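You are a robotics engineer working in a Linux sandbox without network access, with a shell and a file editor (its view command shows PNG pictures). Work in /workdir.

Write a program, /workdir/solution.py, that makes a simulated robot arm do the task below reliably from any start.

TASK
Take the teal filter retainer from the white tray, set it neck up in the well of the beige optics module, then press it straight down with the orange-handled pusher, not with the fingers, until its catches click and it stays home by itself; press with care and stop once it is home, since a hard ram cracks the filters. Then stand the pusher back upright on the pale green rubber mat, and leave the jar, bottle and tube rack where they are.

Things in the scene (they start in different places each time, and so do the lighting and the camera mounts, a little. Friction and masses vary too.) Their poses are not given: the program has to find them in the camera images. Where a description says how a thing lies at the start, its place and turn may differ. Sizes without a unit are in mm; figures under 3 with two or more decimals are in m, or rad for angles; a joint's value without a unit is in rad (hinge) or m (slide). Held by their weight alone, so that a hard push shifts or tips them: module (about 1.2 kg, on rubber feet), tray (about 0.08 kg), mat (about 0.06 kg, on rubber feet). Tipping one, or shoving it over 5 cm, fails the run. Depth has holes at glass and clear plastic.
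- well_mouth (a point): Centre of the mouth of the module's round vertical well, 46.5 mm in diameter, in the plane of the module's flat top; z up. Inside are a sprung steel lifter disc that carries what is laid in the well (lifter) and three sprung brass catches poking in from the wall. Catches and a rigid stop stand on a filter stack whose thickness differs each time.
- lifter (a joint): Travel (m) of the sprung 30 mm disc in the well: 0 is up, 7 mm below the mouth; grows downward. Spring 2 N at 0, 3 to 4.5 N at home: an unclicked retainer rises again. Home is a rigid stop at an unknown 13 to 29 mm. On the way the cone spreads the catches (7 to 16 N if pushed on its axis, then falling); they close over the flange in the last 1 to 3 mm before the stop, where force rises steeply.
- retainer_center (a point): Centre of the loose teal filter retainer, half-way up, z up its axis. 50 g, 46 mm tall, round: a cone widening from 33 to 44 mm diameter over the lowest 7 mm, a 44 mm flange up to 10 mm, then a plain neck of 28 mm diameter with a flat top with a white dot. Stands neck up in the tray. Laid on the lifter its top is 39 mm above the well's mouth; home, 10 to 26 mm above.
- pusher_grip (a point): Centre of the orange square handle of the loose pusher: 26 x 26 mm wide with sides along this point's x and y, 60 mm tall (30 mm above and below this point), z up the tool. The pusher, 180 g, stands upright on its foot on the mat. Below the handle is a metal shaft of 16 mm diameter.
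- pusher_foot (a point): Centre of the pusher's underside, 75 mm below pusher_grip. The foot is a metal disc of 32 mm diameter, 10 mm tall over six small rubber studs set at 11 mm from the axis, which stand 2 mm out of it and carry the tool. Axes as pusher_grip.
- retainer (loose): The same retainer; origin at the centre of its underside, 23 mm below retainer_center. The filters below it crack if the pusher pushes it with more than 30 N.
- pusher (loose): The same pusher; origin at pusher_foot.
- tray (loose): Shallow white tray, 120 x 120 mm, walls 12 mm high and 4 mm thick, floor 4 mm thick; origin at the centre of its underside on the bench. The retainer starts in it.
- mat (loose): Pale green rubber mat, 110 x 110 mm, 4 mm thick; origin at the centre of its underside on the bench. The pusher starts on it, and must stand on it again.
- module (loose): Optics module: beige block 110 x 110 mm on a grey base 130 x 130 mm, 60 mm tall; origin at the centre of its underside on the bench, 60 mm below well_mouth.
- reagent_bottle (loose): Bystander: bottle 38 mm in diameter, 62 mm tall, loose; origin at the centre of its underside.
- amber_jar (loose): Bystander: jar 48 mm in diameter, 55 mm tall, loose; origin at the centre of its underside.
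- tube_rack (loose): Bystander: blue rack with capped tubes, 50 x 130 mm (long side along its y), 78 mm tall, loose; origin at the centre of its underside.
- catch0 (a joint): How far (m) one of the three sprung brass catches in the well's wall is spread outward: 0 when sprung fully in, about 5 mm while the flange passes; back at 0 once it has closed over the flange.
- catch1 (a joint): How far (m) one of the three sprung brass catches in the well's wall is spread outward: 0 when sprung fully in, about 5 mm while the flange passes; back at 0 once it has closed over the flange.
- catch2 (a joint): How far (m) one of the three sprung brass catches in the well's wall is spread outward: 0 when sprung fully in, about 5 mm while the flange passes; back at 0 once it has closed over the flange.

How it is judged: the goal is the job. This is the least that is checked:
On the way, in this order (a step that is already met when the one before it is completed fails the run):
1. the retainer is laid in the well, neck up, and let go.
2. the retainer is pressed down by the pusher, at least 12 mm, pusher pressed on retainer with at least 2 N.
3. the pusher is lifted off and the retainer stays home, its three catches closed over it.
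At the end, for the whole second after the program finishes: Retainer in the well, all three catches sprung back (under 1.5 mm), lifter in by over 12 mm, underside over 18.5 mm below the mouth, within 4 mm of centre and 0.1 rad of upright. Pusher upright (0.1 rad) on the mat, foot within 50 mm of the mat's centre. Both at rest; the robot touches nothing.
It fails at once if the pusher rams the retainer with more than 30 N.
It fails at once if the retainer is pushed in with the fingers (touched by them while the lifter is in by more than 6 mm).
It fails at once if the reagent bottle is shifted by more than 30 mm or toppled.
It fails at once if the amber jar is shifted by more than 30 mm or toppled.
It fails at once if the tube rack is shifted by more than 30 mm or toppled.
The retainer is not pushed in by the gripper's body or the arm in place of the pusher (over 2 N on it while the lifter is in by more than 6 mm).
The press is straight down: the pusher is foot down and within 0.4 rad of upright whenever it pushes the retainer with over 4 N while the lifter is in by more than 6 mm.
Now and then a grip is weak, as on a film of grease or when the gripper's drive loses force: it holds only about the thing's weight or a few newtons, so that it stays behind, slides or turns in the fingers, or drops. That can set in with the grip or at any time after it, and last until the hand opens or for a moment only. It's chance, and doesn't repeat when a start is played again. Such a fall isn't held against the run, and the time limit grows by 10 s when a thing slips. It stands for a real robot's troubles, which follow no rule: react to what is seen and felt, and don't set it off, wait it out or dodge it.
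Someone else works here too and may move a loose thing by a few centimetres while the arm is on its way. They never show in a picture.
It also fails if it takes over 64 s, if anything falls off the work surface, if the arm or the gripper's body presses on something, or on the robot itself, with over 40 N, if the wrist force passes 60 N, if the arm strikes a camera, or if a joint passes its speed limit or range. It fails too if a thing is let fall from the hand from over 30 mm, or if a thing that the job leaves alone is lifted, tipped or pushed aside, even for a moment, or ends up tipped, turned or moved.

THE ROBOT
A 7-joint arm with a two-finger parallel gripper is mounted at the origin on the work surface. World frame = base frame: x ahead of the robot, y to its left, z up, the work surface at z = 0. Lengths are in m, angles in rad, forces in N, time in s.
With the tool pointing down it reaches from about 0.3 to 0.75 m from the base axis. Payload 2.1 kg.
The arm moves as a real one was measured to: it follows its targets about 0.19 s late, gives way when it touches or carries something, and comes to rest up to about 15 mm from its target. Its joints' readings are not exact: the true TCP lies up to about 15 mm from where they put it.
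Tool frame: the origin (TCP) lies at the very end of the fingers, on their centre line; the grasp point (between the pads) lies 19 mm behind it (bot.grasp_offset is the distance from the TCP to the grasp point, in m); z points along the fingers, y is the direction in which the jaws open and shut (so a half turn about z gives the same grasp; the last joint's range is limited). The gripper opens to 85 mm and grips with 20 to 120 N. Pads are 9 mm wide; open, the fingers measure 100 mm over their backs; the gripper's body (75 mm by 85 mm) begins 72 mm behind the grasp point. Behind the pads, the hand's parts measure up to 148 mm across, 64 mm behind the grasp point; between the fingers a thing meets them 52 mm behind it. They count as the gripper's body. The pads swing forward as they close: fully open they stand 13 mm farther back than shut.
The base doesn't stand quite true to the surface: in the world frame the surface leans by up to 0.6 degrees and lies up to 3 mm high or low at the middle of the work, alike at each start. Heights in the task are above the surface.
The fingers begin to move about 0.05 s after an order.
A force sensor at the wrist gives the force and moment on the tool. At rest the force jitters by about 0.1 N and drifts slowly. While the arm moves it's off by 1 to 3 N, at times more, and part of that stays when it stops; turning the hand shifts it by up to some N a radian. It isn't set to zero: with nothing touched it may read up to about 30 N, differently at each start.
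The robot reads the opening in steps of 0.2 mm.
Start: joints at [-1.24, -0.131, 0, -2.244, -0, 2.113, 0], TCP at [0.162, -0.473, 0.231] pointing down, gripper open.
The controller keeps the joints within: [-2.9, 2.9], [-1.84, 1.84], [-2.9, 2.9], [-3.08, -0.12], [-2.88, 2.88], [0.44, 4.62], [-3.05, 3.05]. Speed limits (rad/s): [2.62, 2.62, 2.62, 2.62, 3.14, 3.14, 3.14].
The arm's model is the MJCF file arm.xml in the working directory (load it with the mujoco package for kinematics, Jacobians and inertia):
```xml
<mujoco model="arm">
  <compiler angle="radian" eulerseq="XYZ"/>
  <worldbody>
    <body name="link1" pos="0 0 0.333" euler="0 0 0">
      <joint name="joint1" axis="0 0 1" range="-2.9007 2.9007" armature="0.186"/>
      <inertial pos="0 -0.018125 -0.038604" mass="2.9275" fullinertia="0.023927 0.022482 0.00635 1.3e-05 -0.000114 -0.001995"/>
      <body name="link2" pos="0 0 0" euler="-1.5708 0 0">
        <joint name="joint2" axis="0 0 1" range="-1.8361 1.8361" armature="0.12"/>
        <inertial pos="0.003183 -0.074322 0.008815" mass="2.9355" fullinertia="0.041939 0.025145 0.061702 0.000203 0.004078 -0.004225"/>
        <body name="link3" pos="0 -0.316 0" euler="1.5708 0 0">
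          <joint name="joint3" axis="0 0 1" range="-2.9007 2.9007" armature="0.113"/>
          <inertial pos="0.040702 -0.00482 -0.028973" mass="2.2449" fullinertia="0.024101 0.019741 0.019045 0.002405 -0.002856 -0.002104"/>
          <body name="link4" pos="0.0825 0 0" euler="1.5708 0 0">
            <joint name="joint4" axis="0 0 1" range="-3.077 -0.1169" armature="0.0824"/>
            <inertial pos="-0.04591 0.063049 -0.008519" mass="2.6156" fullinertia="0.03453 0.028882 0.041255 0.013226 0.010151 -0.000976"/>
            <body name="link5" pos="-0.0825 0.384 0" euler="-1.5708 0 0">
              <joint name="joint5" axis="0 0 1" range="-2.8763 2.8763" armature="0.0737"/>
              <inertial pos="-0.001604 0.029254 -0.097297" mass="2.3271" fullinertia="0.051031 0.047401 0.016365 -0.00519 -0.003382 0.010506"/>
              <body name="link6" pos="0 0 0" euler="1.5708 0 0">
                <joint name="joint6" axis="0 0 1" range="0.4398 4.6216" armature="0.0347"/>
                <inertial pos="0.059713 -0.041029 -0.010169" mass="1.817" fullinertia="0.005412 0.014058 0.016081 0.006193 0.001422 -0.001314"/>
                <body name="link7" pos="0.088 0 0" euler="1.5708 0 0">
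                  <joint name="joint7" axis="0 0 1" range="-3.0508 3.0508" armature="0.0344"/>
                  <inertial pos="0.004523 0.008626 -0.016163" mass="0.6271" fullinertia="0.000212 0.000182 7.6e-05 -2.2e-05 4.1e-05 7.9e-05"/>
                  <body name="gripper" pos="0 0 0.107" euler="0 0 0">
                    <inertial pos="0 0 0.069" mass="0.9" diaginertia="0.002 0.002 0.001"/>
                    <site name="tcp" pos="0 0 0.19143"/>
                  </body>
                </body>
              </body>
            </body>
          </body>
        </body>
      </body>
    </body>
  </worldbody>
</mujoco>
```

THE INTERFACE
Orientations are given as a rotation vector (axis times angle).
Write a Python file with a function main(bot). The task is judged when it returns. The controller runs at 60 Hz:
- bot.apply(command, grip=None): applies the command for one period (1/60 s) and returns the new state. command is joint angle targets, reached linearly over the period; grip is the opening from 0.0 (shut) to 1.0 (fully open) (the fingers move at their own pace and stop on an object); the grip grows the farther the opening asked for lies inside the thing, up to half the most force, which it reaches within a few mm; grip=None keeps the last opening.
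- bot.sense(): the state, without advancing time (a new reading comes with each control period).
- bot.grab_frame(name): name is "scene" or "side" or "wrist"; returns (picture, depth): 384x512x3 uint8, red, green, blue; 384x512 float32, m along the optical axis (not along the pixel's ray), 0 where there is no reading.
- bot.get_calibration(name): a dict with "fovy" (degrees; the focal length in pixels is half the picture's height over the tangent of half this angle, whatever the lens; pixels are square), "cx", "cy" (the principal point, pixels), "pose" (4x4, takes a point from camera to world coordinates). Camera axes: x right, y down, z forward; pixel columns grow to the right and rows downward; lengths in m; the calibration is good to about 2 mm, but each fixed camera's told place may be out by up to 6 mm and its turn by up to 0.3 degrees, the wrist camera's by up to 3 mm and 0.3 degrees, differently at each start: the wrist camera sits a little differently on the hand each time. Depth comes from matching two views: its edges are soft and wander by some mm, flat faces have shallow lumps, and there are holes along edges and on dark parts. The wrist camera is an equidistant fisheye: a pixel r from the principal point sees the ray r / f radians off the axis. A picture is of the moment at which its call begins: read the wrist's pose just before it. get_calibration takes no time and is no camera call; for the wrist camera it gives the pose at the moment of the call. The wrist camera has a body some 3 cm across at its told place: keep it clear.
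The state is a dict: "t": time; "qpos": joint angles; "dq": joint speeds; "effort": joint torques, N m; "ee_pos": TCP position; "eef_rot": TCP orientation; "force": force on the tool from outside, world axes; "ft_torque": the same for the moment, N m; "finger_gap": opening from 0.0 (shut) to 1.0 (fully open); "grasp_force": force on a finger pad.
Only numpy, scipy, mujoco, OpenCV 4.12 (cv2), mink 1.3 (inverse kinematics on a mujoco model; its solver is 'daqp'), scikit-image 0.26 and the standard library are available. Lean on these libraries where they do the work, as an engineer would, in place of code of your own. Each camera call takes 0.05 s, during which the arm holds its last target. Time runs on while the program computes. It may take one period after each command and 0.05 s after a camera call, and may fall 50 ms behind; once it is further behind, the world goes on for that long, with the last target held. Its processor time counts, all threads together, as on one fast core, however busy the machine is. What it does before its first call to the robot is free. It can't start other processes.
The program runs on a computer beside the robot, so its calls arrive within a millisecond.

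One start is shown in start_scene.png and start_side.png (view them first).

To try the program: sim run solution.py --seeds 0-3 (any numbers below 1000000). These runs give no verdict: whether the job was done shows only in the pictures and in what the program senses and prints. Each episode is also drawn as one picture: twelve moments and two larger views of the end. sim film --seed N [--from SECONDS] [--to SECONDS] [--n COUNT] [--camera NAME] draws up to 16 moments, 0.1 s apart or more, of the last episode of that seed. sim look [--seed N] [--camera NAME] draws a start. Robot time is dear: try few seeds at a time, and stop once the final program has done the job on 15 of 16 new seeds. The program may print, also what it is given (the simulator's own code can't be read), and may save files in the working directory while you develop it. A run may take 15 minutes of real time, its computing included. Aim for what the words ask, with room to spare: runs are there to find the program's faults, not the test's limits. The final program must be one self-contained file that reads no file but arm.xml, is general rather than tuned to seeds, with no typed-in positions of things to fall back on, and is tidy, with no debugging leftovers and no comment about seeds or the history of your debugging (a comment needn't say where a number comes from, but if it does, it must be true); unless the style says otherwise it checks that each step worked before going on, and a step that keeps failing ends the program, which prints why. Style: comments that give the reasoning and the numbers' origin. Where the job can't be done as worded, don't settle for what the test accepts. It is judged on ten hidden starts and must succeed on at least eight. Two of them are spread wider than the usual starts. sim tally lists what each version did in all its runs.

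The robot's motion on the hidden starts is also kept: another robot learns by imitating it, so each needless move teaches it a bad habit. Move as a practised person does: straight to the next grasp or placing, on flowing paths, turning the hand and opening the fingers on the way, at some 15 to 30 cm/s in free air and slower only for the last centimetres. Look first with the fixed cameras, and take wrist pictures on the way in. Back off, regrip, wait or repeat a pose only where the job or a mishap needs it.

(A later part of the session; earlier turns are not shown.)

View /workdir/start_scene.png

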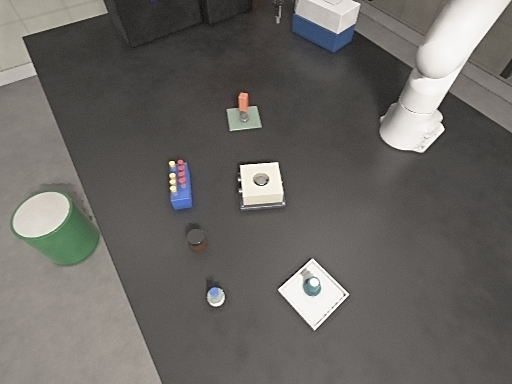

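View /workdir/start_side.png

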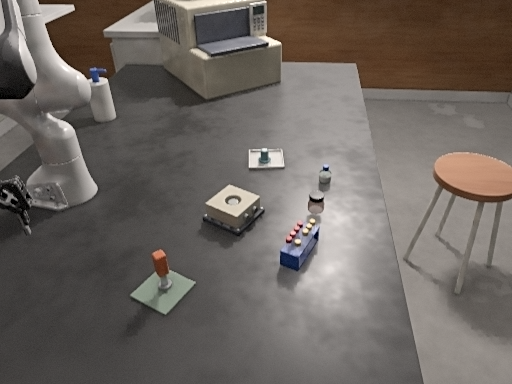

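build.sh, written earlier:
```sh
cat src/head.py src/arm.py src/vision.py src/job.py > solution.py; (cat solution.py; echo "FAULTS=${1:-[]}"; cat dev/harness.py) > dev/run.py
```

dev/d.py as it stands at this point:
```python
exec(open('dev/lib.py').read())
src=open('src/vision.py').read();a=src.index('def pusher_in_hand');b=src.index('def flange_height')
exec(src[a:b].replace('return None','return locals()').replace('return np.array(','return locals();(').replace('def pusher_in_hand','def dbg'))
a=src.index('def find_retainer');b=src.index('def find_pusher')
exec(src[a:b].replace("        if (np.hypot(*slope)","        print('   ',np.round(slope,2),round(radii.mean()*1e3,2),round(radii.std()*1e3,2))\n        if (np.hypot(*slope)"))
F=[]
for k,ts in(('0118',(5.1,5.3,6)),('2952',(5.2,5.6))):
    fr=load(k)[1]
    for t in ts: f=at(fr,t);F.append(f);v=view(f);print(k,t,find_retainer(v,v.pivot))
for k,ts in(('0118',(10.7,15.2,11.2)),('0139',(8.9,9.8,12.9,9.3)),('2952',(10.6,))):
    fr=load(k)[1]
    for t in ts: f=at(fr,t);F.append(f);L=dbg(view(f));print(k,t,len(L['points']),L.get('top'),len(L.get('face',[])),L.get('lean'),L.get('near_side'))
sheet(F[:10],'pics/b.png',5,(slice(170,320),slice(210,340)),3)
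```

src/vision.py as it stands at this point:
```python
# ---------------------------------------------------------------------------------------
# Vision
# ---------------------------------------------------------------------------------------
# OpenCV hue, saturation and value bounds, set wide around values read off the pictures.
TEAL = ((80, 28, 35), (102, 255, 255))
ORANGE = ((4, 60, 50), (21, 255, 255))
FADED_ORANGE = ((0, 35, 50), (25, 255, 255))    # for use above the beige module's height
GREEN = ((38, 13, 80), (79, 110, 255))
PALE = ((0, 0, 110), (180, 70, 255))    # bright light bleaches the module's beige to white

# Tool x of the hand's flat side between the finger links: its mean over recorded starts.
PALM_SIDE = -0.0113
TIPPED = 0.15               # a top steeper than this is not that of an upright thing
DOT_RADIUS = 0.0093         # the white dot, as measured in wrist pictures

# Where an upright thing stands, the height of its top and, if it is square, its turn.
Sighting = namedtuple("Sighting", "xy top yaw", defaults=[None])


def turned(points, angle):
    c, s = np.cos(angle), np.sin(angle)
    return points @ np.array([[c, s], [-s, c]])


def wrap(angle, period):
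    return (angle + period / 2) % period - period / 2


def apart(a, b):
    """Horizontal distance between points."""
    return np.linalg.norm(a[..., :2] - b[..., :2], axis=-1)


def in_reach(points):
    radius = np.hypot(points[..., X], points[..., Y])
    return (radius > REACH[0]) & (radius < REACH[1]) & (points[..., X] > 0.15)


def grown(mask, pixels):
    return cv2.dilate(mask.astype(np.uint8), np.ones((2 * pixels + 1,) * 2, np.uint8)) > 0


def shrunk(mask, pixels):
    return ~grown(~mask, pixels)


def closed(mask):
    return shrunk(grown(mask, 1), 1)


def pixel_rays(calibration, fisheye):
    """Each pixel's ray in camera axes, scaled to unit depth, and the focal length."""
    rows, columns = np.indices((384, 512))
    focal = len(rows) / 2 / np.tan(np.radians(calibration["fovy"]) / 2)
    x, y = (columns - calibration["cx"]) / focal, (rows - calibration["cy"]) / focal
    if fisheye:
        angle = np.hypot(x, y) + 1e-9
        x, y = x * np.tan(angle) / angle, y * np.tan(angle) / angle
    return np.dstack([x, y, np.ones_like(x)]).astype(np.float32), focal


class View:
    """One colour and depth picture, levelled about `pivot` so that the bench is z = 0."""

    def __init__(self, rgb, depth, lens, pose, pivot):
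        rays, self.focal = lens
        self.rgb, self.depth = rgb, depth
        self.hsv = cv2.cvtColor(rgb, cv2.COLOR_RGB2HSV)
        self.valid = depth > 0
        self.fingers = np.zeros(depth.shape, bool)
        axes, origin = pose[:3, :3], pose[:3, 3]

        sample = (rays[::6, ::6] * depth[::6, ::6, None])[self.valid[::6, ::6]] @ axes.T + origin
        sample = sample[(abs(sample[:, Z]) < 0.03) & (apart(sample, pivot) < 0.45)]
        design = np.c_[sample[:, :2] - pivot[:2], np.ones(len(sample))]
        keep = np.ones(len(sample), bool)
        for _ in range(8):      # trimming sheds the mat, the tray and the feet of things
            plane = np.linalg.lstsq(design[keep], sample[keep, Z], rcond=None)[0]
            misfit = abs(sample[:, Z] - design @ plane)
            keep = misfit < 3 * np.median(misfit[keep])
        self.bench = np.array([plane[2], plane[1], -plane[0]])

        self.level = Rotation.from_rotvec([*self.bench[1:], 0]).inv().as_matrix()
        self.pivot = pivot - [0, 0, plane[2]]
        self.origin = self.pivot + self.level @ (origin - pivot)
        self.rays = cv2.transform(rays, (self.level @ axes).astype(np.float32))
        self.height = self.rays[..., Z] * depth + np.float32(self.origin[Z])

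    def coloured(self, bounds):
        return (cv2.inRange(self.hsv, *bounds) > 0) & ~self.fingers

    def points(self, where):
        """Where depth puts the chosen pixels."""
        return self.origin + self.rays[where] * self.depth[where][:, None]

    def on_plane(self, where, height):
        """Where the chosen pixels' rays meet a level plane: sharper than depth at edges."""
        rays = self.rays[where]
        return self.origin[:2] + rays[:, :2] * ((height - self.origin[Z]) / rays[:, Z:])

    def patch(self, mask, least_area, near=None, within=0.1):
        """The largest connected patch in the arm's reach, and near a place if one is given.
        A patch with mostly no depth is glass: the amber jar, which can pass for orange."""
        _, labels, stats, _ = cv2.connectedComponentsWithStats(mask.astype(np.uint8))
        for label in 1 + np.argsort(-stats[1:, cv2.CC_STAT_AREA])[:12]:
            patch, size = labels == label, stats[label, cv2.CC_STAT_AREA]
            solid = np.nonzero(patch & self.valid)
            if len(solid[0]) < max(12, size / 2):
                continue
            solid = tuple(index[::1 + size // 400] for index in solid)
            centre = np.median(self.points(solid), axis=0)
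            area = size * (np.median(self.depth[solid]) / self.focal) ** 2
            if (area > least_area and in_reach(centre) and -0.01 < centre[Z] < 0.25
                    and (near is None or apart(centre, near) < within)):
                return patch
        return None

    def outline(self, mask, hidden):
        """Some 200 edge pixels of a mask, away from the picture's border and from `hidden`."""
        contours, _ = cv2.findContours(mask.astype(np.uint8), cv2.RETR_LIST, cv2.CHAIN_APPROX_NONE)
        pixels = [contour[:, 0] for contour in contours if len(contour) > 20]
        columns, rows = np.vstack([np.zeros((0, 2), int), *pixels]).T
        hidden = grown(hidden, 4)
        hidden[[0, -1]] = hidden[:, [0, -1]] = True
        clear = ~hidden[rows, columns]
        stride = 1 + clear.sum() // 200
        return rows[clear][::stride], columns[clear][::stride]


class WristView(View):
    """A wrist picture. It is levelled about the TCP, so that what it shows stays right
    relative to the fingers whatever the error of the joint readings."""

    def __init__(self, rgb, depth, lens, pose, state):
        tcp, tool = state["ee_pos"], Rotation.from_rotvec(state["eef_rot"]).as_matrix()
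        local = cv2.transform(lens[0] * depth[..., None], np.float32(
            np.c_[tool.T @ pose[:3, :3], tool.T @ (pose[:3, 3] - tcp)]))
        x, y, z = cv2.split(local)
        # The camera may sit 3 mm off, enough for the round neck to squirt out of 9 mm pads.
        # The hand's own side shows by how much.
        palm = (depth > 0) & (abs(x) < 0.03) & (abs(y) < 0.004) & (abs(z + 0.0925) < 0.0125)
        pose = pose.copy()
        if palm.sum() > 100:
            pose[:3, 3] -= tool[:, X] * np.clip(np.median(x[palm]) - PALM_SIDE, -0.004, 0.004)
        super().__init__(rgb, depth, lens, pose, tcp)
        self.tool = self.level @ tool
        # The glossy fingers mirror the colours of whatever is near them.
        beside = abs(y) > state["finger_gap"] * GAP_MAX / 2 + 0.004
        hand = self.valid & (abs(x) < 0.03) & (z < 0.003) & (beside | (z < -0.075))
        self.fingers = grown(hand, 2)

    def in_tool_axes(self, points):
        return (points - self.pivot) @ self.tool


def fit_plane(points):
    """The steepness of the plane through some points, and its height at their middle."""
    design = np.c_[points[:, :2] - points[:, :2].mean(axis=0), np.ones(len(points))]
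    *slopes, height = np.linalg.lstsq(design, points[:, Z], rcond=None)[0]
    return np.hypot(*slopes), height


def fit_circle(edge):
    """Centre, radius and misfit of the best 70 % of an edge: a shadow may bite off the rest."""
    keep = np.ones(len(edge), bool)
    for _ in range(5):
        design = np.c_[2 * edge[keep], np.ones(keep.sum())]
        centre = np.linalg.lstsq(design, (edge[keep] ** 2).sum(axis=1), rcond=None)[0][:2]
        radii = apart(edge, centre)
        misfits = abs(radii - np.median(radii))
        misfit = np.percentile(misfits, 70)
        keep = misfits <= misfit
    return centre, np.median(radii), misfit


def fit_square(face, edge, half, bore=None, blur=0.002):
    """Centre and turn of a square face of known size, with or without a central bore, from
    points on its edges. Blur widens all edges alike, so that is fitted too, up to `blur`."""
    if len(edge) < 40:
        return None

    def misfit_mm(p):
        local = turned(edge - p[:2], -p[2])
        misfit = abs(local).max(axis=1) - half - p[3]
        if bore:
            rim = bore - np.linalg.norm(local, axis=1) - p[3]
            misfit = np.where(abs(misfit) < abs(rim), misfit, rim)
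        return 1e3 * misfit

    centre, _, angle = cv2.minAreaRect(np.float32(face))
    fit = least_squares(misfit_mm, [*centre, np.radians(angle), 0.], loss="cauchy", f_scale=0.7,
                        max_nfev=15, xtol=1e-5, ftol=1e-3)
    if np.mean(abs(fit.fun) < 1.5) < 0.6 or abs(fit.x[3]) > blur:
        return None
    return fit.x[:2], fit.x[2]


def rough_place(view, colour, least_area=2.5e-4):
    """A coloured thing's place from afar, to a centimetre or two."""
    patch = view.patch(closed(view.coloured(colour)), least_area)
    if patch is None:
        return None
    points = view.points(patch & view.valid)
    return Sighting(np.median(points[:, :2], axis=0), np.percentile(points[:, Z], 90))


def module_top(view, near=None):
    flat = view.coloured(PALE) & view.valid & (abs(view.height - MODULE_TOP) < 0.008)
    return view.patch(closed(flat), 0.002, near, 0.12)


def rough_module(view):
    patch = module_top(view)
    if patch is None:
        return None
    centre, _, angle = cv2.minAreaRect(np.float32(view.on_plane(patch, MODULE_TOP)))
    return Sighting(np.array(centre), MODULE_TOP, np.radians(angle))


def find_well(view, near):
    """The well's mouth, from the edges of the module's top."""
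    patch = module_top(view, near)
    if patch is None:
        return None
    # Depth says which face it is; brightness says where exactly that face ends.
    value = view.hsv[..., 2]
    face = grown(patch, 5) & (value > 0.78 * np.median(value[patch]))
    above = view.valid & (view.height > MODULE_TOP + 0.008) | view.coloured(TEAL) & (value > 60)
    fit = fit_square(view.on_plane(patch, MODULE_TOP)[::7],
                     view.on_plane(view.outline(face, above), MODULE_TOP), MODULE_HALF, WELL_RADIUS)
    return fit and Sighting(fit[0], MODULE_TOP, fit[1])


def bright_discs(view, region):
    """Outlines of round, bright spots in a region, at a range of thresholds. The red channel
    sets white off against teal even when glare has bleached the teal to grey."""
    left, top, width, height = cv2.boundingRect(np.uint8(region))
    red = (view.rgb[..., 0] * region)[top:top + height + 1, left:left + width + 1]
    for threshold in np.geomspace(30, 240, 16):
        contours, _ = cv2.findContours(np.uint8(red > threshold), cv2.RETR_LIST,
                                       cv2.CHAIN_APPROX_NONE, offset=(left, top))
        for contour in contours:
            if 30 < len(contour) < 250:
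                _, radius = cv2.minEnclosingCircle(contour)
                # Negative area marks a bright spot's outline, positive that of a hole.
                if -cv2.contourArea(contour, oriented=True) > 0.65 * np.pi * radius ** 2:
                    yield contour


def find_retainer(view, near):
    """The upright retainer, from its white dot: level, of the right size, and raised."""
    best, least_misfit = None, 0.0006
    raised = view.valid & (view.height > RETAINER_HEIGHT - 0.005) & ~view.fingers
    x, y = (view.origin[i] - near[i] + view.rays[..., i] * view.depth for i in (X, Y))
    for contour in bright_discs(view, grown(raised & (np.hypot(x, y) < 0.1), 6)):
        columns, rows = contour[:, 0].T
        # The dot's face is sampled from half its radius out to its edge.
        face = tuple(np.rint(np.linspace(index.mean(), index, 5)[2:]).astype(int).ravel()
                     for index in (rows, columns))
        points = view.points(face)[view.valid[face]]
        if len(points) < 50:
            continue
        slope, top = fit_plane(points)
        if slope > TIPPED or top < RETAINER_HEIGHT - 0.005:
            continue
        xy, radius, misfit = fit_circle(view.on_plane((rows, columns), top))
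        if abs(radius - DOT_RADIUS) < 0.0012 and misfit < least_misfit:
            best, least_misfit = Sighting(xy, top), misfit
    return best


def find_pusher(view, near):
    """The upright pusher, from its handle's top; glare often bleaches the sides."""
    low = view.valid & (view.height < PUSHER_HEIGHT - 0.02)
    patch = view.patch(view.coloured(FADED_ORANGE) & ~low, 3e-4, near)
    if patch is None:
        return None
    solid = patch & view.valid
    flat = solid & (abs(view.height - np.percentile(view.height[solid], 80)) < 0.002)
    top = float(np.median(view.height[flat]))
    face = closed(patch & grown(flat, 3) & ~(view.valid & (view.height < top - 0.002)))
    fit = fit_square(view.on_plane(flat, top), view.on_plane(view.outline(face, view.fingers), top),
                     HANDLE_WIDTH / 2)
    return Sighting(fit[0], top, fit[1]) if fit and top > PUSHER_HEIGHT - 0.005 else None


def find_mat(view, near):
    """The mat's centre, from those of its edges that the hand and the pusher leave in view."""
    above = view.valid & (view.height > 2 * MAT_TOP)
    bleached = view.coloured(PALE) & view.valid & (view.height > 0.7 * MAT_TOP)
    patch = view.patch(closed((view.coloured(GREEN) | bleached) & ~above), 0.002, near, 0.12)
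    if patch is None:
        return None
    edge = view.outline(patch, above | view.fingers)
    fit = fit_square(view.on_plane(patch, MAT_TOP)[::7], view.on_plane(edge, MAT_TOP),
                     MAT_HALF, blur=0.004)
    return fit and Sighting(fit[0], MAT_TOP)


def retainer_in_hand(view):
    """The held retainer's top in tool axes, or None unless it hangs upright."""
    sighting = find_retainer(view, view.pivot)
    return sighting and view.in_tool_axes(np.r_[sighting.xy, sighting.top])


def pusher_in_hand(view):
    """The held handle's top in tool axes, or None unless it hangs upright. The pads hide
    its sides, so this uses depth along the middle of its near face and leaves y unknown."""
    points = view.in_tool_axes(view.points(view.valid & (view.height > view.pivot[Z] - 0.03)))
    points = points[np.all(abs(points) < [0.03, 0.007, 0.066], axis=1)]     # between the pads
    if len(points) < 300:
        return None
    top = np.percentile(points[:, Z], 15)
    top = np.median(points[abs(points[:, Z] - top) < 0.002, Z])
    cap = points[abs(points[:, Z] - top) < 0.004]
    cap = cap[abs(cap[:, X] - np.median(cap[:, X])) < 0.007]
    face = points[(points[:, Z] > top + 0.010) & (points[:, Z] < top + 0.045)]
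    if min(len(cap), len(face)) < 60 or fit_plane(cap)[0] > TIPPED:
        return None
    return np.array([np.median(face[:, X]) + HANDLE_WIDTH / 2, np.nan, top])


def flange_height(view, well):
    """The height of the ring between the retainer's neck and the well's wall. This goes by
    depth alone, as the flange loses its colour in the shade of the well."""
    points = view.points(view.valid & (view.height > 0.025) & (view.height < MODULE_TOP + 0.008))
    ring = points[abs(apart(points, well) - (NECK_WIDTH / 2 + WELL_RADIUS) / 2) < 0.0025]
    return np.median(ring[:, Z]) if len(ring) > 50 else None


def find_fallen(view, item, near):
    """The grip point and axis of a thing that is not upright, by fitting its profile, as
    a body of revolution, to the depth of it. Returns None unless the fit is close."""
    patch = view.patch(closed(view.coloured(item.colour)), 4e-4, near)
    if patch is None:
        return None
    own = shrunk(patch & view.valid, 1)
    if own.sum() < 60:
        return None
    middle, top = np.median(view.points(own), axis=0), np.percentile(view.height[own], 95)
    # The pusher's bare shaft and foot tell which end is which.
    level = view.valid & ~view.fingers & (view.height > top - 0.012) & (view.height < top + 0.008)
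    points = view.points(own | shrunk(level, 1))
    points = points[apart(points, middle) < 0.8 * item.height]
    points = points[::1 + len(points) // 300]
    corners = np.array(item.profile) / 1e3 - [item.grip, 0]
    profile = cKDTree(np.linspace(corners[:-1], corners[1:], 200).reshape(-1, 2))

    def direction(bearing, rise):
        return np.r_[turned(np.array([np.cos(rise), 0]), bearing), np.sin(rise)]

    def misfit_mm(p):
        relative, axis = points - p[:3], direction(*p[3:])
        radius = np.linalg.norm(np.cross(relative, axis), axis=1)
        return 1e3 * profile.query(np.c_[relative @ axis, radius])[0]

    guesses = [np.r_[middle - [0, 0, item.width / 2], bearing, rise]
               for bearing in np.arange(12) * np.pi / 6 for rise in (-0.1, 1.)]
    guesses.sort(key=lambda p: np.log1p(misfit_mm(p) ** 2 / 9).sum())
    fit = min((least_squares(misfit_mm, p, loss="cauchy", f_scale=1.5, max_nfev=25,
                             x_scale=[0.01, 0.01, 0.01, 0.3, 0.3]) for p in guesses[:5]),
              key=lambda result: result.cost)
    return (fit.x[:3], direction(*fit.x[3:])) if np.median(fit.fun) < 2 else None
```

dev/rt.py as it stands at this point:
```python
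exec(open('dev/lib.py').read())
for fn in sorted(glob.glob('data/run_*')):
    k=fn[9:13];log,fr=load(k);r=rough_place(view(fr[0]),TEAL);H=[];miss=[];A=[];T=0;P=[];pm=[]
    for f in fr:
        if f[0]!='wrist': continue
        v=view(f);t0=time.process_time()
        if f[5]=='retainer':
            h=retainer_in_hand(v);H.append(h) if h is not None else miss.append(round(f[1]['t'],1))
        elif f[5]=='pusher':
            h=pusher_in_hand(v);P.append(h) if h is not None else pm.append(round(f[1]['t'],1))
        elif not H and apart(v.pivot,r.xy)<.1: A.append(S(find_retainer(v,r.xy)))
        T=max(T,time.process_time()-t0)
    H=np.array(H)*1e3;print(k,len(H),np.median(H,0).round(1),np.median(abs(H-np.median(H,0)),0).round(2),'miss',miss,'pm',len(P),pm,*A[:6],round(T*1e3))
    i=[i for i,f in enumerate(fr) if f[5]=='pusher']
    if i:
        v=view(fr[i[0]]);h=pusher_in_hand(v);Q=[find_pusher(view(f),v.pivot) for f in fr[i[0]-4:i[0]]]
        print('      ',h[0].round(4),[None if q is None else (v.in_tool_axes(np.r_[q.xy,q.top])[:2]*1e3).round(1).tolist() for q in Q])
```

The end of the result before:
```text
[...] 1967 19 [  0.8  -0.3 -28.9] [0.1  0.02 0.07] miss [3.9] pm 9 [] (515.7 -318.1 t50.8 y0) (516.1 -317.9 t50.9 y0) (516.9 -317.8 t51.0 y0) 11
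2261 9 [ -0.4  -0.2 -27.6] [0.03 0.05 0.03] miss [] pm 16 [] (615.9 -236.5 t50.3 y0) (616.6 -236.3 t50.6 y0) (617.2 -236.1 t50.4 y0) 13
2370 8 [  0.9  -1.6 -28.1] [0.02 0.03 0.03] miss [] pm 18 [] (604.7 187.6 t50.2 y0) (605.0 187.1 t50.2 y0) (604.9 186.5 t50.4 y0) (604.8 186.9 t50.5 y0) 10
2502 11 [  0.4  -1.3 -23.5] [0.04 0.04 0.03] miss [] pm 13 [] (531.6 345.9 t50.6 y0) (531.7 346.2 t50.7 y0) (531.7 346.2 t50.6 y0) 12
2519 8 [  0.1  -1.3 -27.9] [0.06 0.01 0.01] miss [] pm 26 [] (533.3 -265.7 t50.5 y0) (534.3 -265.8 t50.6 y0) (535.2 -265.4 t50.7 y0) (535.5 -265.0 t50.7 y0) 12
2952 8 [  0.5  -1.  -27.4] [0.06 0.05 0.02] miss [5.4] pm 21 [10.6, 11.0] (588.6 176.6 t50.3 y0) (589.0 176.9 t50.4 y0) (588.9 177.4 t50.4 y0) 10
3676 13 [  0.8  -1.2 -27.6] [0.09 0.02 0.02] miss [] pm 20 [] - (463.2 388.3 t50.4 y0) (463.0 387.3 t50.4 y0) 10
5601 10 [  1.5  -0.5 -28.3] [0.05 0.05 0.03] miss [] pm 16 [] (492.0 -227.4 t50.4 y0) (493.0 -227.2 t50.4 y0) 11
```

```bash
cd /workdir && python - <<'E'
s=open('src/vision.py').read()
a=s.index('def retainer_in_hand');b=s.index('def flange_height')
s=s[:a]+'''def between_pads(view):
    """The points between the pads, in tool axes, and the tool z of the level top among them,
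    which is None if there is nothing or it has turned."""
    points = view.in_tool_axes(view.points(view.valid & (view.height > view.pivot[Z] - 0.03)))
    points = points[np.all(abs(points) < [0.03, 0.007, 0.066], axis=1)]
    if len(points) < 300:
        return points, None
    top = np.percentile(points[:, Z], 15)
    top = np.median(points[abs(points[:, Z] - top) < 0.002, Z])
    cap = points[abs(points[:, Z] - top) < 0.004]
    cap = cap[abs(cap[:, X] - np.median(cap[:, X])) < 0.007]
    return points, top if len(cap) > 60 and fit_plane(cap)[0] < TIPPED else None


def retainer_in_hand(view):
    """The held retainer's top in tool axes, or None unless it hangs upright. If a shadow
    hides the dot, depth still gives the height, and x and y are left unknown."""
    sighting = find_retainer(view, view.pivot)
    if sighting:
        return view.in_tool_axes(np.r_[sighting.xy, sighting.top])
    _, top = between_pads(view)
    return None if top is None else np.array([np.nan, np.nan, top])


def pusher_in_hand(view):
    """The held handle's top in tool axes, or None unless it hangs upright. The pads hide
    its sides, so this uses depth along the middle of its near face and leaves y unknown."""
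    points, top = between_pads(view)
    if top is None:
        return None
    face = points[(points[:, Z] > top + 0.010) & (points[:, Z] < top + 0.045)]
    if len(face) < 60:
        return None
    return np.array([np.median(face[:, X]) + HANDLE_WIDTH / 2, np.nan, top])


'''+s[b:]
open('src/vision.py','w').write(s)
E
sh build.sh; cat > dev/rt2.py <<'E'
exec(open('dev/lib.py').read())
for fn in sorted(glob.glob('data/run_*')):
    k=fn[9:13];log,fr=load(k);o=[]
    for f in fr:
        if f[0]=='wrist' and f[5]=='retainer':
            v=view(f);s=find_retainer(v,v.pivot);t=between_pads(v)[1]
            o.append('%s/%s'%('-' if not s else '%.1f'%(1e3*v.in_tool_axes(np.r_[s.xy,s.top])[2]),'-' if t is None else '%.1f'%(t*1e3)))
    print(k,*o)
E
OMP_NUM_THREADS=1 python dev/rt2.py; OMP_NUM_THREADS=1 python dev/rt.py | grep -v '^   ' | cut -c1-100; sed -n 305,330p src/job.py
```

```text
0118 -28.3/-28.2 -28.3/-28.1 -28.2/-28.2 -28.3/-28.2 -28.2/-28.2 -28.3/-28.2 -28.2/-28.2 -28.3/-28.2 -28.3/-28.2
0139 -27.5/-27.3 -27.4/-27.3 -27.4/-27.3 -27.5/-27.4 -27.5/-27.4 -27.5/-27.4 -27.4/-27.4 -27.5/-27.4 -27.4/-27.3 -27.4/-27.3 -27.4/-27.3
0369 -27.4/-27.3 -27.8/-27.7 -27.8/-27.7 -27.9/-27.8 -28.1/-27.9 -28.0/-27.9 -28.0/-27.9 -28.0/-27.9 -28.1/-28.0 -28.1/-27.9 -28.3/-28.1
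0672 -27.8/-27.7 -27.8/-27.7 -27.8/-27.7 -27.8/-27.7 -27.8/-27.6 -27.7/-27.6 -27.8/-27.7 -27.7/-27.6 -27.7/-27.6 -27.7/-27.6
1064 -28.0/-27.9 -28.0/-27.9 -28.0/-27.9 -28.0/-27.9 -28.0/-27.9 -28.0/-27.8 -28.0/-27.8 -27.8/-27.8
1087 -27.9/-27.8 -28.3/-28.1 -28.4/-28.2 -28.4/-28.3 -28.3/-28.2 -28.3/-28.2 -28.4/-28.2
1238 -28.2/-28.1 -28.2/-28.1 -28.1/-28.1 -28.2/-28.1 -28.2/-28.1 -28.2/-28.1 -28.2/-28.1 -28.3/-28.1 -28.2/-28.1 -28.1/-28.1
1261 -27.9/-27.7 -27.9/-27.8 -27.8/-27.8 -27.8/-27.8 -27.9/-27.7 10.3/10.4 -/-
1552 -28.0/-27.9 -23.5/-23.4 -15.9/-15.8 -29.5/-29.4 -29.4/-29.3 -29.5/-29.4 -29.5/-29.4 -29.4/-29.4 -29.5/-29.4 -29.4/-29.3
1967 -28.7/-28.6 -28.8/-28.6 -28.8/-28.7 -28.8/-28.7 -28.8/-28.7 11.4/11.5 -/- -28.7/-28.6 -29.1/-28.9 -29.0/-28.9 -29.0/-28.9 -29.0/-28.9 -29.0/-28.9 -29.0/-28.9 -29.0/-28.9 -29.0/-28.9 -28.9/-28.9 -28.9/-28.9 -28.9/-28.9 -29.0/-28.9
2261 -27.5/-27.4 -27.5/-27.4 -27.5/-27.4 -27.6/-27.5 -27.6/-27.5 -27.6/-27.5 -27.6/-27.5 -27.6/-27.5 -27.6/-27.5
2370 -28.1/-28.0 -28.1/-28.0 -28.2/-28.0 -28.0/-28.0 -28.0/-28.0 -28.1/-28.0 -28.1/-28.0 -28.1/-28.0
2502 -27.8/-27.7 -27.8/-27.7 -27.8/-27.8 -27.8/-27.7 -27.9/-27.8 -23.5/-23.5 -23.5/-23.5 -23.5/-23.5 -23.5/-23.4 -23.5/-23.5 -23.5/-23.5
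2519 -27.8/-27.8 -27.9/-27.8 -27.9/-27.7 -27.9/-27.8 -27.9/-27.7 -27.8/-27.8 -27.9/-27.8 -27.9/-27.7
2952 -27.5/-27.4 -27.4/-27.4 -27.5/-27.4 -27.5/-27.4 -27.5/-27.4 -/-27.4 -27.4/-27.3 -27.4/-27.3 -27.4/-27.3
3676 -27.6/-27.5 -27.7/-27.5 -27.6/-27.5 -27.7/-27.5 -27.6/-27.5 -27.6/-27.5 -27.6/-27.6 -27.5/-27.5 -27.6/-27.5 -27.6/-27.5 -27.6/-27.5 -27.7/-27.5 -27.6/-27.5
5601 -28.3/-28.3 -28.3/-28.3 -28.3/-28.3 -28.4/-28.3 -28.3/-28.2 -28.3/-28.2 -28.3/-28.2 -28.4/-28.3 -28.4/-28.3 -28.4/-28.3
0118 9 [  1.5   0.6 -28.3] [0.1  0.04 0.02] miss [] pm 18 [] - (600.2 377.0 t50.6 y0) (600.0 376.4 t
0139 11 [  0.6  -0.8 -27.4] [0.05 0.01 0.02] miss [] pm 18 [] (581.1 -228.8 t50.5 y0) - (583.0 -228.
0369 11 [  1.5  -0.6 -28. ] [0.15 0.01 0.07] miss [] pm 0 [] (598.9 288.2 t50.3 y0) (599.6 288.8 t50
0672 10 [ -0.4   1.7 -27.8] [0.05 0.01 0.03] miss [] pm 18 [] (602.3 -273.6 t50.2 y0) (603.0 -273.5 
1064 8 [  0.6   2.3 -28. ] [0.04 0.03 0.03] miss [] pm 5 [11.1, 11.5] - (525.0 218.9 t50.6 y0) (524.
1087 7 [  1.2  -1.  -28.3] [0.03 0.01 0.08] miss [] pm 20 [] - (521.7 234.7 t50.2 y0) (521.8 234.9 t
1238 10 [  1.4   0.3 -28.2] [0.04 0.01 0.04] miss [] pm 18 [] (537.2 -179.1 t50.8 y0) (537.9 -178.6 
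1261 6 [  0.2  -1.9 -27.8] [0.14 0.03 0.07] miss [4.7] pm 0 [] - (594.6 -255.0 t50.5 y0) (594.9 -255
1552 10 [  1.9   1.5 -29.4] [0.2  0.07 0.11] miss [] pm 10 [16.4] (585.7 -162.1 t50.7 y0) (586.4 -16
1967 19 [  0.8  -0.3 -28.9] [0.1  0.02 0.07] miss [3.9] pm 9 [] (515.7 -318.1 t50.8 y0) (516.1 -317.
2261 9 [ -0.4  -0.2 -27.6] [0.03 0.05 0.03] miss [] pm 16 [] (615.9 -236.5 t50.3 y0) (616.6 -236.3 t
2370 8 [  0.9  -1.6 -28.1] [0.02 0.03 0.03] miss [] pm 18 [] (604.7 187.6 t50.2 y0) (605.0 187.1 t50
2502 11 [  0.4  -1.3 -23.5] [0.04 0.04 0.03] miss [] pm 13 [] (531.6 345.9 t50.6 y0) (531.7 346.2 t5
2519 8 [  0.1  -1.3 -27.9] [0.06 0.01 0.01] miss [] pm 26 [] (533.3 -265.7 t50.5 y0) (534.3 -265.8 t
2952 9 [  nan   nan -27.4] [ nan  nan 0.02] miss [] pm 21 [10.6, 11.0] (588.6 176.6 t50.3 y0) (589.0
3676 13 [  0.8  -1.2 -27.6] [0.09 0.02 0.02] miss [] pm 20 [] - (463.2 388.3 t50.4 y0) (463.0 387.3 
5601 10 [  1.5  -0.5 -28.3] [0.05 0.05 0.03] miss [] pm 16 [] (492.0 -227.4 t50.4 y0) (493.0 -227.2 
    def pick(self, item):
        arm = self.arm
        arm.opening = OPEN
        xy, top, _ = self.seen[item.name]
        z, easy = top - item.height + item.hang, self.easy_yaw(xy)
        # The least turn of the wrist that keeps the hand 25 mm clear of the neighbours.
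        neighbours = self.obstacles(but=item)
        yaw = min(easy + np.linspace(-np.pi / 2, np.pi / 2, 13), key=lambda yaw: abs(yaw - easy)
                  + 100 * max(0., 0.025 - room(np.r_[xy, z, yaw, 0, 0], neighbours)))

        def aim():
            nonlocal yaw
            xy, top, faces = self.seen[item.name]
            if faces is not None:
                yaw += wrap(faces - yaw, np.pi / 2)
            return xy - turned(self.offset, yaw), top - item.height + item.hang, yaw

        if apart(arm.path.goal, xy) < 0.008 and self.glance(item.name, item.find):
            # After a slip it still stands between the fingers: no need to back off.
            yaw = arm.path.goal[YAW]
            xy, z, yaw = aim()
            self.steer(xy, yaw)
            arm.move(1.3 * stroke_time(z - arm.path.goal[Z]), z=z)
        else:
            self.close_in(item.name, item.find, aim, item.height - item.hang + 0.03, speed=0.07)
        xy, top, _ = self.seen[item.name]
```

```bash
cd /workdir && awk 'length>100' solution.py; python -m pyflakes solution.py 2>&1 | head -3; grep -n "HANDLE_HEIGHT" solution.py; sim run solution.py --seeds 106
```

```text
23:PUSHER_HEIGHT, HANDLE_HEIGHT, HANDLE_WIDTH, PUSHER_WEIGHT = 0.105, 0.060, 0.026, 1.8
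seed 106: ran (17.92 s)
  peaks (forces smoothed over 0.04 s; joint_speed as a share of its limit): {'wrist_N': 9.57, 'joint_speed': 0.29}
  printed:
      7.4 s  the retainer is laid in the well
     13.9 s  the retainer stays home
     16.6 s  the pusher stands on the mat
seed 106 drawn, picture: /workdir/pics/film_43_106.png
1 run
```

View /workdir/pics/film_43_106.png

```bash
cd /workdir && sed -i 's/PUSHER_HEIGHT, HANDLE_HEIGHT, HANDLE_WIDTH, PUSHER_WEIGHT = 0.105, 0.060, 0.026, 1.8/PUSHER_HEIGHT, HANDLE_WIDTH, PUSHER_WEIGHT = 0.105, 0.026, 1.8/' src/head.py && grep -n HANDLE_HEIGHT src/* dev/*.py | grep -v -e run.py -e prev_sol; sh build.sh "[('drop','pusher',.9)]"; cat dev/harness.py; python - <<'E'
import ast,collections
t=ast.parse(open('solution.py').read())
c=collections.Counter()
for n in ast.walk(t):
    if isinstance(n,ast.Name): c[n.id]+=isinstance(n.ctx,ast.Load)
    if isinstance(n,ast.Attribute): c[n.attr]+=isinstance(n.ctx,ast.Load)
    if isinstance(n,(ast.FunctionDef,ast.ClassDef)): c[n.name]+=0
    if isinstance(n,ast.alias): c[n.name]+=0
print([k for k,v in c.items() if not v])
E
```

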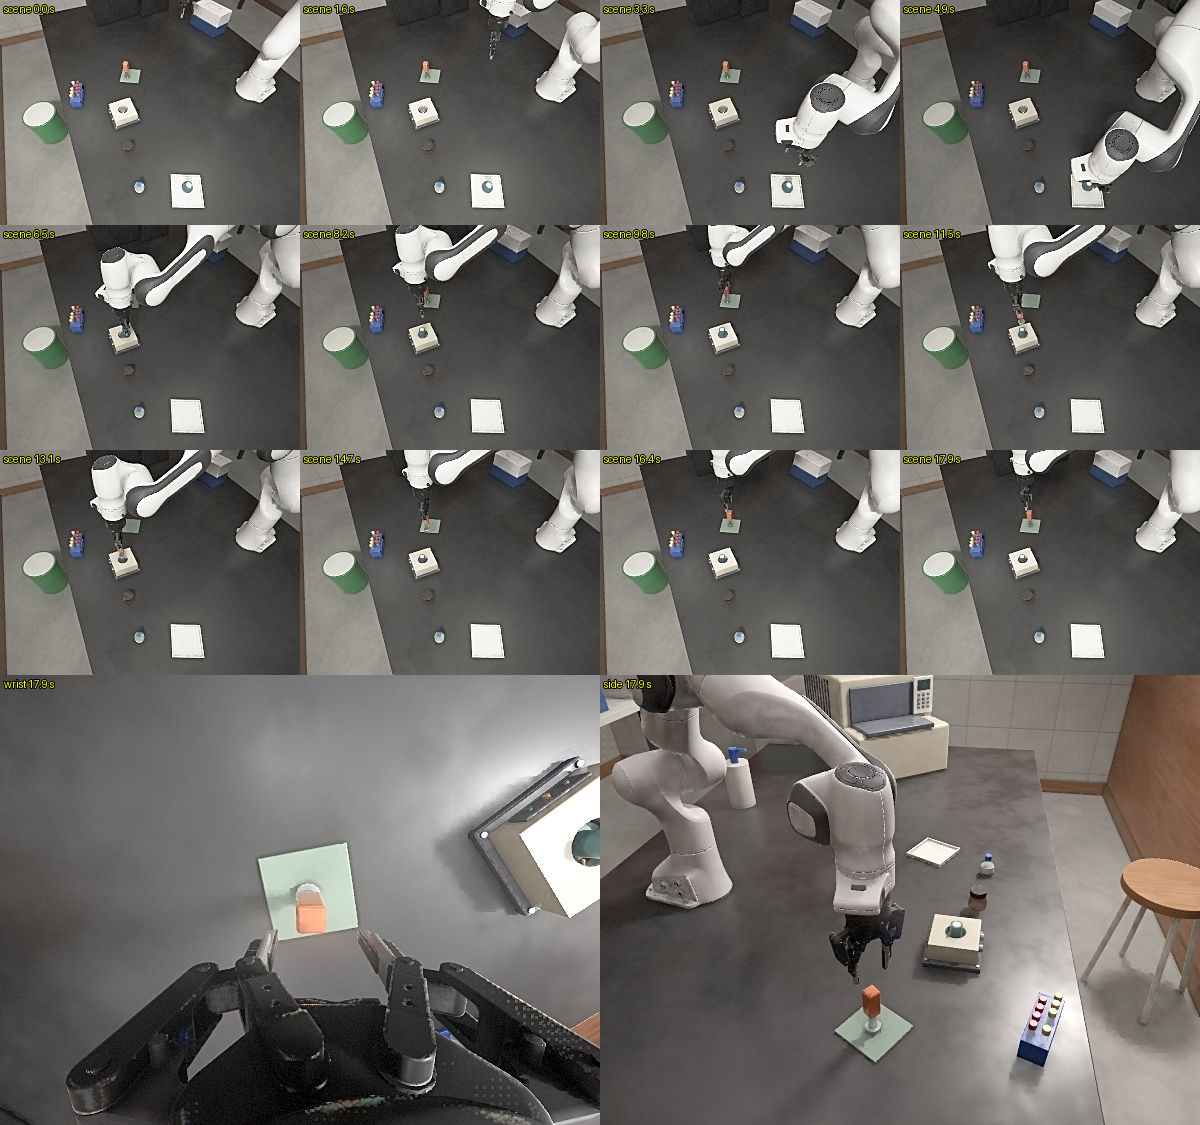

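```text

# ---- development harness: records everything the program senses and commands
import pickle, os, traceback
np.set_printoptions(precision=1, suppress=True, linewidth=200)
_main = main
class _Rec:
    def __init__(s, b): s.b=b; s.log=[]; s.fr=[]; s.grasp_offset=b.grasp_offset; s.cal={}
    def sense(s): return s.fake(s.b.sense())
    mode=None; t0=None; k=0
    def fake(s,st):
        if s.mode=='loose': st=dict(st,finger_gap=.025/.085,grasp_force=60.)
        return st
    def inject(s,g):
        j=_J[0]
        if not hasattr(j,'held') or s.k>=len(FAULTS): return g
        kind,name,arg=FAULTS[s.k];a=j.arm
        if s.mode is None:
            on=j.held and j.held.name==name
            if kind=='press': on=on and a.push is not None
            if kind.endswith('2'): on=on and j.presses>0 and a.push is None
            if not on: s.t0=None; return g
            if s.t0 is None: s.t0=a.now
            if a.now-s.t0<arg: return g
            s.mode='drop' if kind.startswith('drop') else 'loose'; s.t0=a.now; s.z0=a.tcp[2]; s.w=j.held; print('%5.1f INJECT'%a.now,kind,name)
        if s.mode=='drop' and a.now-s.t0>.2 or s.mode=='loose' and (g>.5 or a.tcp[2]-s.z0>s.w.height-s.w.hang+.002):
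            s.mode=None; s.t0=None; s.k+=1; return g
        return (s.w.width+(.004 if s.mode=='drop' else .0005))/.085
    def get_calibration(s,n): s.cal[n]=s.b.get_calibration(n); return s.cal[n]
    def apply(s,c,g=None):
        g=s.inject(g); st=s.fake(s.b.apply(c,g)); a=_J[0].arm
        s.log.append(dict(st,cmd=np.array(c),grip=g,push=a.push,ref=a.path.at(st['t']-SERVO_DELAY),floor=a.bench.goal[0],hang=_J[0].hang)); return st
    def grab_frame(s,n):
        st=s.b.sense(); r=s.b.grab_frame(n); s.fr.append((n,st,s.cal[n],r[0],(np.minimum(r[1],6)*1e4).astype(np.uint16),_J[0].held and _J[0].held.name)); return r
_J=[]
_init=Job.__init__
def _i(self,*a): _J.append(self); _init(self,*a)
Job.__init__=_i
def main(bot):
    r=_Rec(bot)
    try: _main(r)
    finally:
        L=[l for l in r.log if l['push'] is not None]
        if L:
            F=np.array([l['force'][2] for l in L]);F-=F[0];top=np.array([l['ee_pos'][2]-l['floor']-l['hang']-.06 for l in L])*1e3
            print('PRESS %.1fs max %.1f catch %.1f top %.1f'%(len(L)/60,F.max(),F[top>top[-1]+3].max(),top[-1]))
        key='%04d'%(abs(r.log[0]['force'][0])*1000%10000); print('LOG',key)
        pickle.dump((r.log,r.fr[:50]),open(f'data/run_{key}.pkl','wb'))
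        for i in range(50,len(r.fr),50): pickle.dump(r.fr[i:i+50],open(f'data/more_{key}_{i:03d}.pkl','wb'))
['main', 'numpy', '_']
```

```bash
cd /workdir && sim run dev/run.py --seeds 15
```

```text
seed 15: ran (20.47 s, 0.53 s of it while the program computed)
  peaks (forces smoothed over 0.04 s; joint_speed as a share of its limit): {'wrist_N': 4.7, 'joint_speed': 0.43}
  printed:
      6.8 s  the retainer is laid in the well
     11.1 INJECT drop pusher
     11.4 s  the pusher slipped from the pads
     13.1 s  the pusher has fallen over
     16.6 s  the pusher slipped from the pads
     18.9 s  the pusher has fallen over
     18.9 s  stopping: the pusher has fallen where the hand cannot stand it up
    LOG 1064
seed 15 drawn, picture: /workdir/pics/film_44_15.png
1 run
```

View /workdir/pics/film_44_15.png

```bash
cd /workdir && cat dev/pr.py dev/q.py; OMP_NUM_THREADS=1 python - <<'E'
exec(open('dev/lib.py').read())
log,fr=load('1064')
print([round(f[1]['t'],2) for f in fr if f[1]['t']>11])
for l in log[::5]:
    if 14.5<l['t']<17.2: print(round(l['t'],2),(l['ee_pos']*1e3).round(1),round(l['finger_gap']*85,1),round(l['grip']*85,1),round(l['grasp_force'],1),l['force'].round(1))
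E
```

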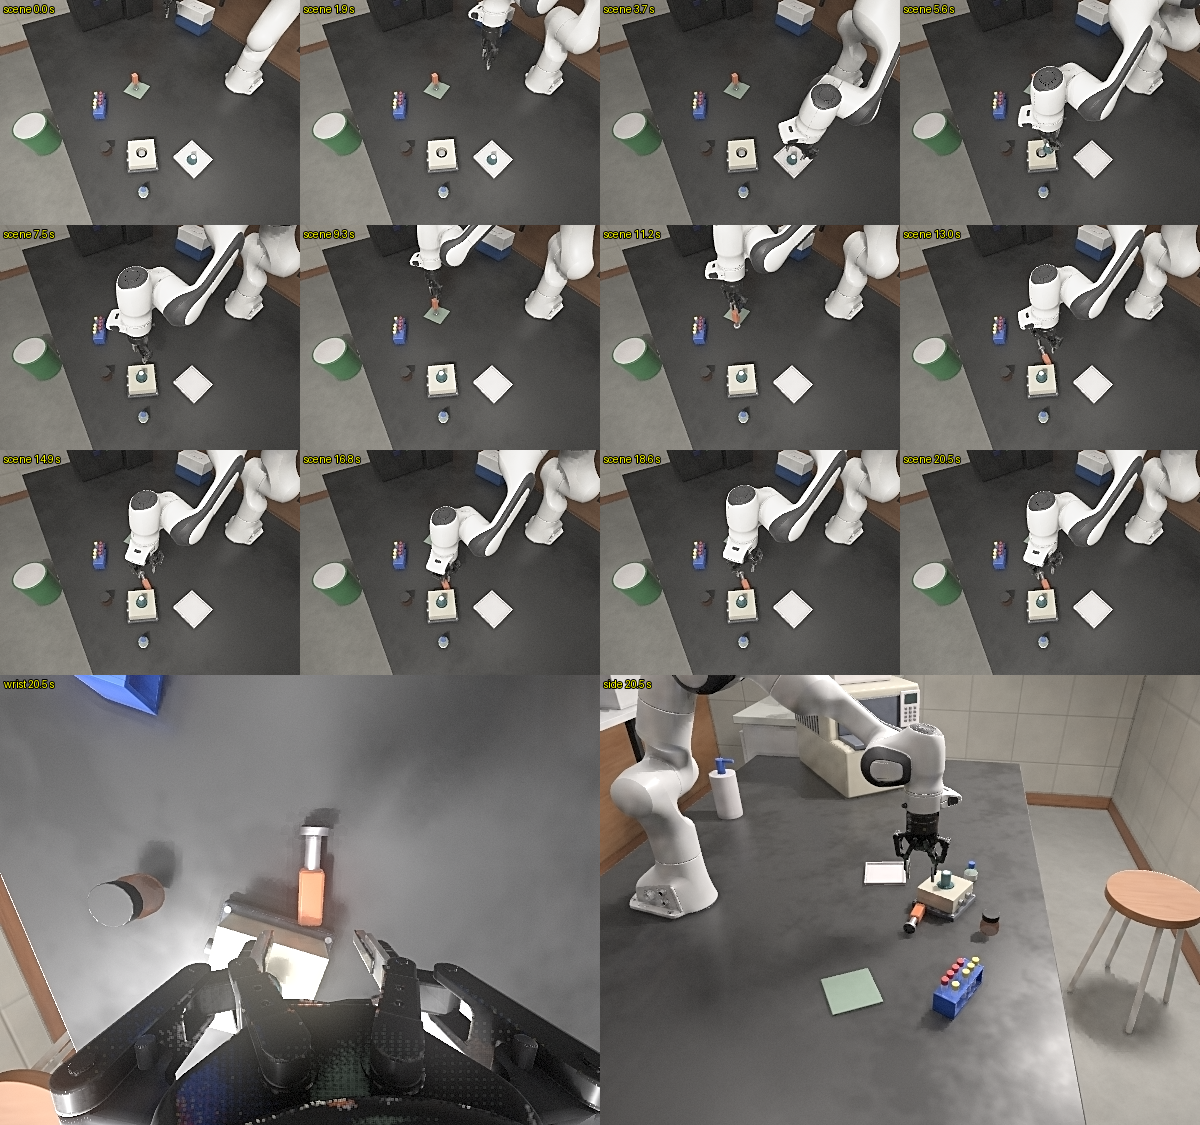

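```text
exec(open('dev/lib.py').read());exec(open('src/job.py').read())
from unittest.mock import Mock
k,name,t=sys.argv[1:4];log,fr=load(k);item=dict(r=RETAINER,p=PUSHER)[name]
f=at([f for f in fr if f[0]=='wrist'],float(t));v=view(f)
bot=Mock();bot.sense=lambda:f[1];bot.get_calibration=lambda n:(f if n=='wrist' else fr[0])[2]
j=Job(bot);j.look=lambda c='wrist':view(fr[0]);j.survey();j.first_rest['retainer']=np.r_[j.seen['retainer'].xy,.004]
for g in fr:
    if g[0]=='wrist' and g[1]['t']<=f[1]['t']:
        w=find_well(view(g),j.seen['well'].xy);j.seen['well']=w or j.seen['well']
if name=='p': j.seen['retainer']=Sighting(j.seen['well'].xy,.099)
print({n:S(s) for n,s in j.seen.items()})
gp,ax=find_fallen(v,item,rough_place(v,item.colour).xy);print(gp,ax)
_r=room;C=[]
def room(p,c):
    r=_r(p,c);C.append((tuple(p.round(3)),round(r*1e3,1)));globals()['CL']=c;return r
try: print(*j.plan_righting(item,gp,ax,v),sep='\n')
except GiveUp as e: print(e)
for c in list(dict.fromkeys(C))[:int(sys.argv[4])]: print(np.array(c[0]),c[1])
im=np.zeros((800,800,3),np.uint8);P=lambda p:(int(400-(p[1]-gp[1])*2500),int(400-(p[0]-gp[0])*2500))
for p in CL: cv2.circle(im,P(p),2,cv2.applyColorMap(np.uint8([[min(p[2]*2500,255)]]),cv2.COLORMAP_TURBO)[0,0].tolist(),-1)
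cv2.line(im,P(gp-ax*item.grip),P(gp+ax*(item.height-item.grip)),(255,255,255),2);cv2.circle(im,P(gp),5,(255,255,255));cv2.imwrite(f'pics/c{name}.png',im)
exec(open('dev/lib.py').read())
L=[]
for a in sys.argv[1:]:
    k,*ts=a.split(',');log,fr=load(k);fr=[f for f in fr if f[0]=='wrist'];L+=[at(fr,float(t)) for t in ts]
sheet(L,'pics/b.png',5,(slice(90,340),slice(140,400)),1.5)
[11.02, 11.25, 11.7, 12.02, 13.02, 14.51, 18.17, 18.87]
14.75 [628.6  17.2 117.4] 56.0 56.0 0.0 [-2.1 -2.4  2.3]
14.83 [628.7  17.2 117.4] 56.0 56.0 0.0 [-2.3 -2.2  2.5]
14.92 [628.9  17.2 116.3] 56.0 56.0 0.0 [-2.  -2.7  2.8]
15.0 [628.7  17.3 112.1] 56.0 56.0 0.0 [-1.7 -2.2  3.1]
15.08 [629.1  17.5 104.5] 56.0 56.0 0.0 [-1.  -2.6  3.5]
15.17 [629.8  17.6  93.8] 56.0 56.0 0.0 [-2.1 -1.7  2.9]
15.25 [630.1  17.6  80.9] 56.0 56.0 0.0 [-2.  -2.2  2.6]
15.33 [630.1  17.7  67.4] 56.0 56.0 0.0 [-1.8 -2.5  2.8]
15.42 [630.2  18.   53.9] 56.0 56.0 0.0 [-1.8 -2.6  3.1]
15.5 [630.5  18.5  40.3] 56.0 56.0 0.0 [-2.3 -2.2  2.3]
15.58 [630.5  19.   28.1] 56.0 56.0 0.0 [-2.  -2.5  1.9]
15.67 [630.5  19.3  18.8] 56.0 56.0 0.0 [-2.7 -2.2  0.9]
15.75 [630.7  19.4  13.2] 56.0 56.0 0.0 [-2.1 -2.3  1.1]
15.83 [630.9  19.5  10.8] 56.0 56.0 0.0 [-1.9 -1.9  2.1]
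15.92 [630.8  19.5  10.5] 52.4 14.0 0.0 [-2.2 -2.5  2.6]
16.0 [630.9  19.5  10.6] 40.2 14.0 0.0 [-2.3 -2.4  2.5]
16.08 [630.9  19.5  10.6] 27.7 14.0 0.1 [-3.1 -1.6  1.9]
16.17 [631.6  19.6  11.4] 23.5 14.0 60.3 [-1.3 -2.1  0.9]
16.25 [631.5  19.6  11.1] 23.5 14.0 60.4 [-1.8 -2.1  1.2]
16.33 [631.6  19.6  11.3] 23.5 14.0 60.1 [-2.5 -2.3  0.7]
16.42 [631.8  19.7  13. ] 25.2 14.0 15.4 [-2.5 -2.1  0.1]
16.5 [632.   19.7  18.4] 25.3 14.0 12.8 [-3.  -1.9 -0.1]
16.58 [632.4  19.8  28.2] 25.3 14.0 9.5 [-2.5 -2.3  0.5]
16.67 [633.   19.9  41.9] 15.6 14.0 0.0 [-2.3 -2.4  2. ]
16.75 [633.3  20.   57.5] 14.0 14.0 0.0 [-2.6 -1.7  2.8]
16.83 [633.2  20.   70.1] 14.0 14.0 0.0 [-1.9 -2.4  4. ]
16.92 [632.6  19.9  75.5] 14.0 56.0 0.0 [-2.5 -2.6  3.1]
17.0 [632.3  19.9  76. ] 19.9 56.0 0.0 [-2.1 -2.5  2.3]
17.08 [631.9  19.9  75.4] 32.4 56.0 0.0 [-2.1 -2.4  2.2]
17.17 [631.6  19.9  74.6] 44.9 56.0 0.0 [-2.1 -2.3  2.2]
```

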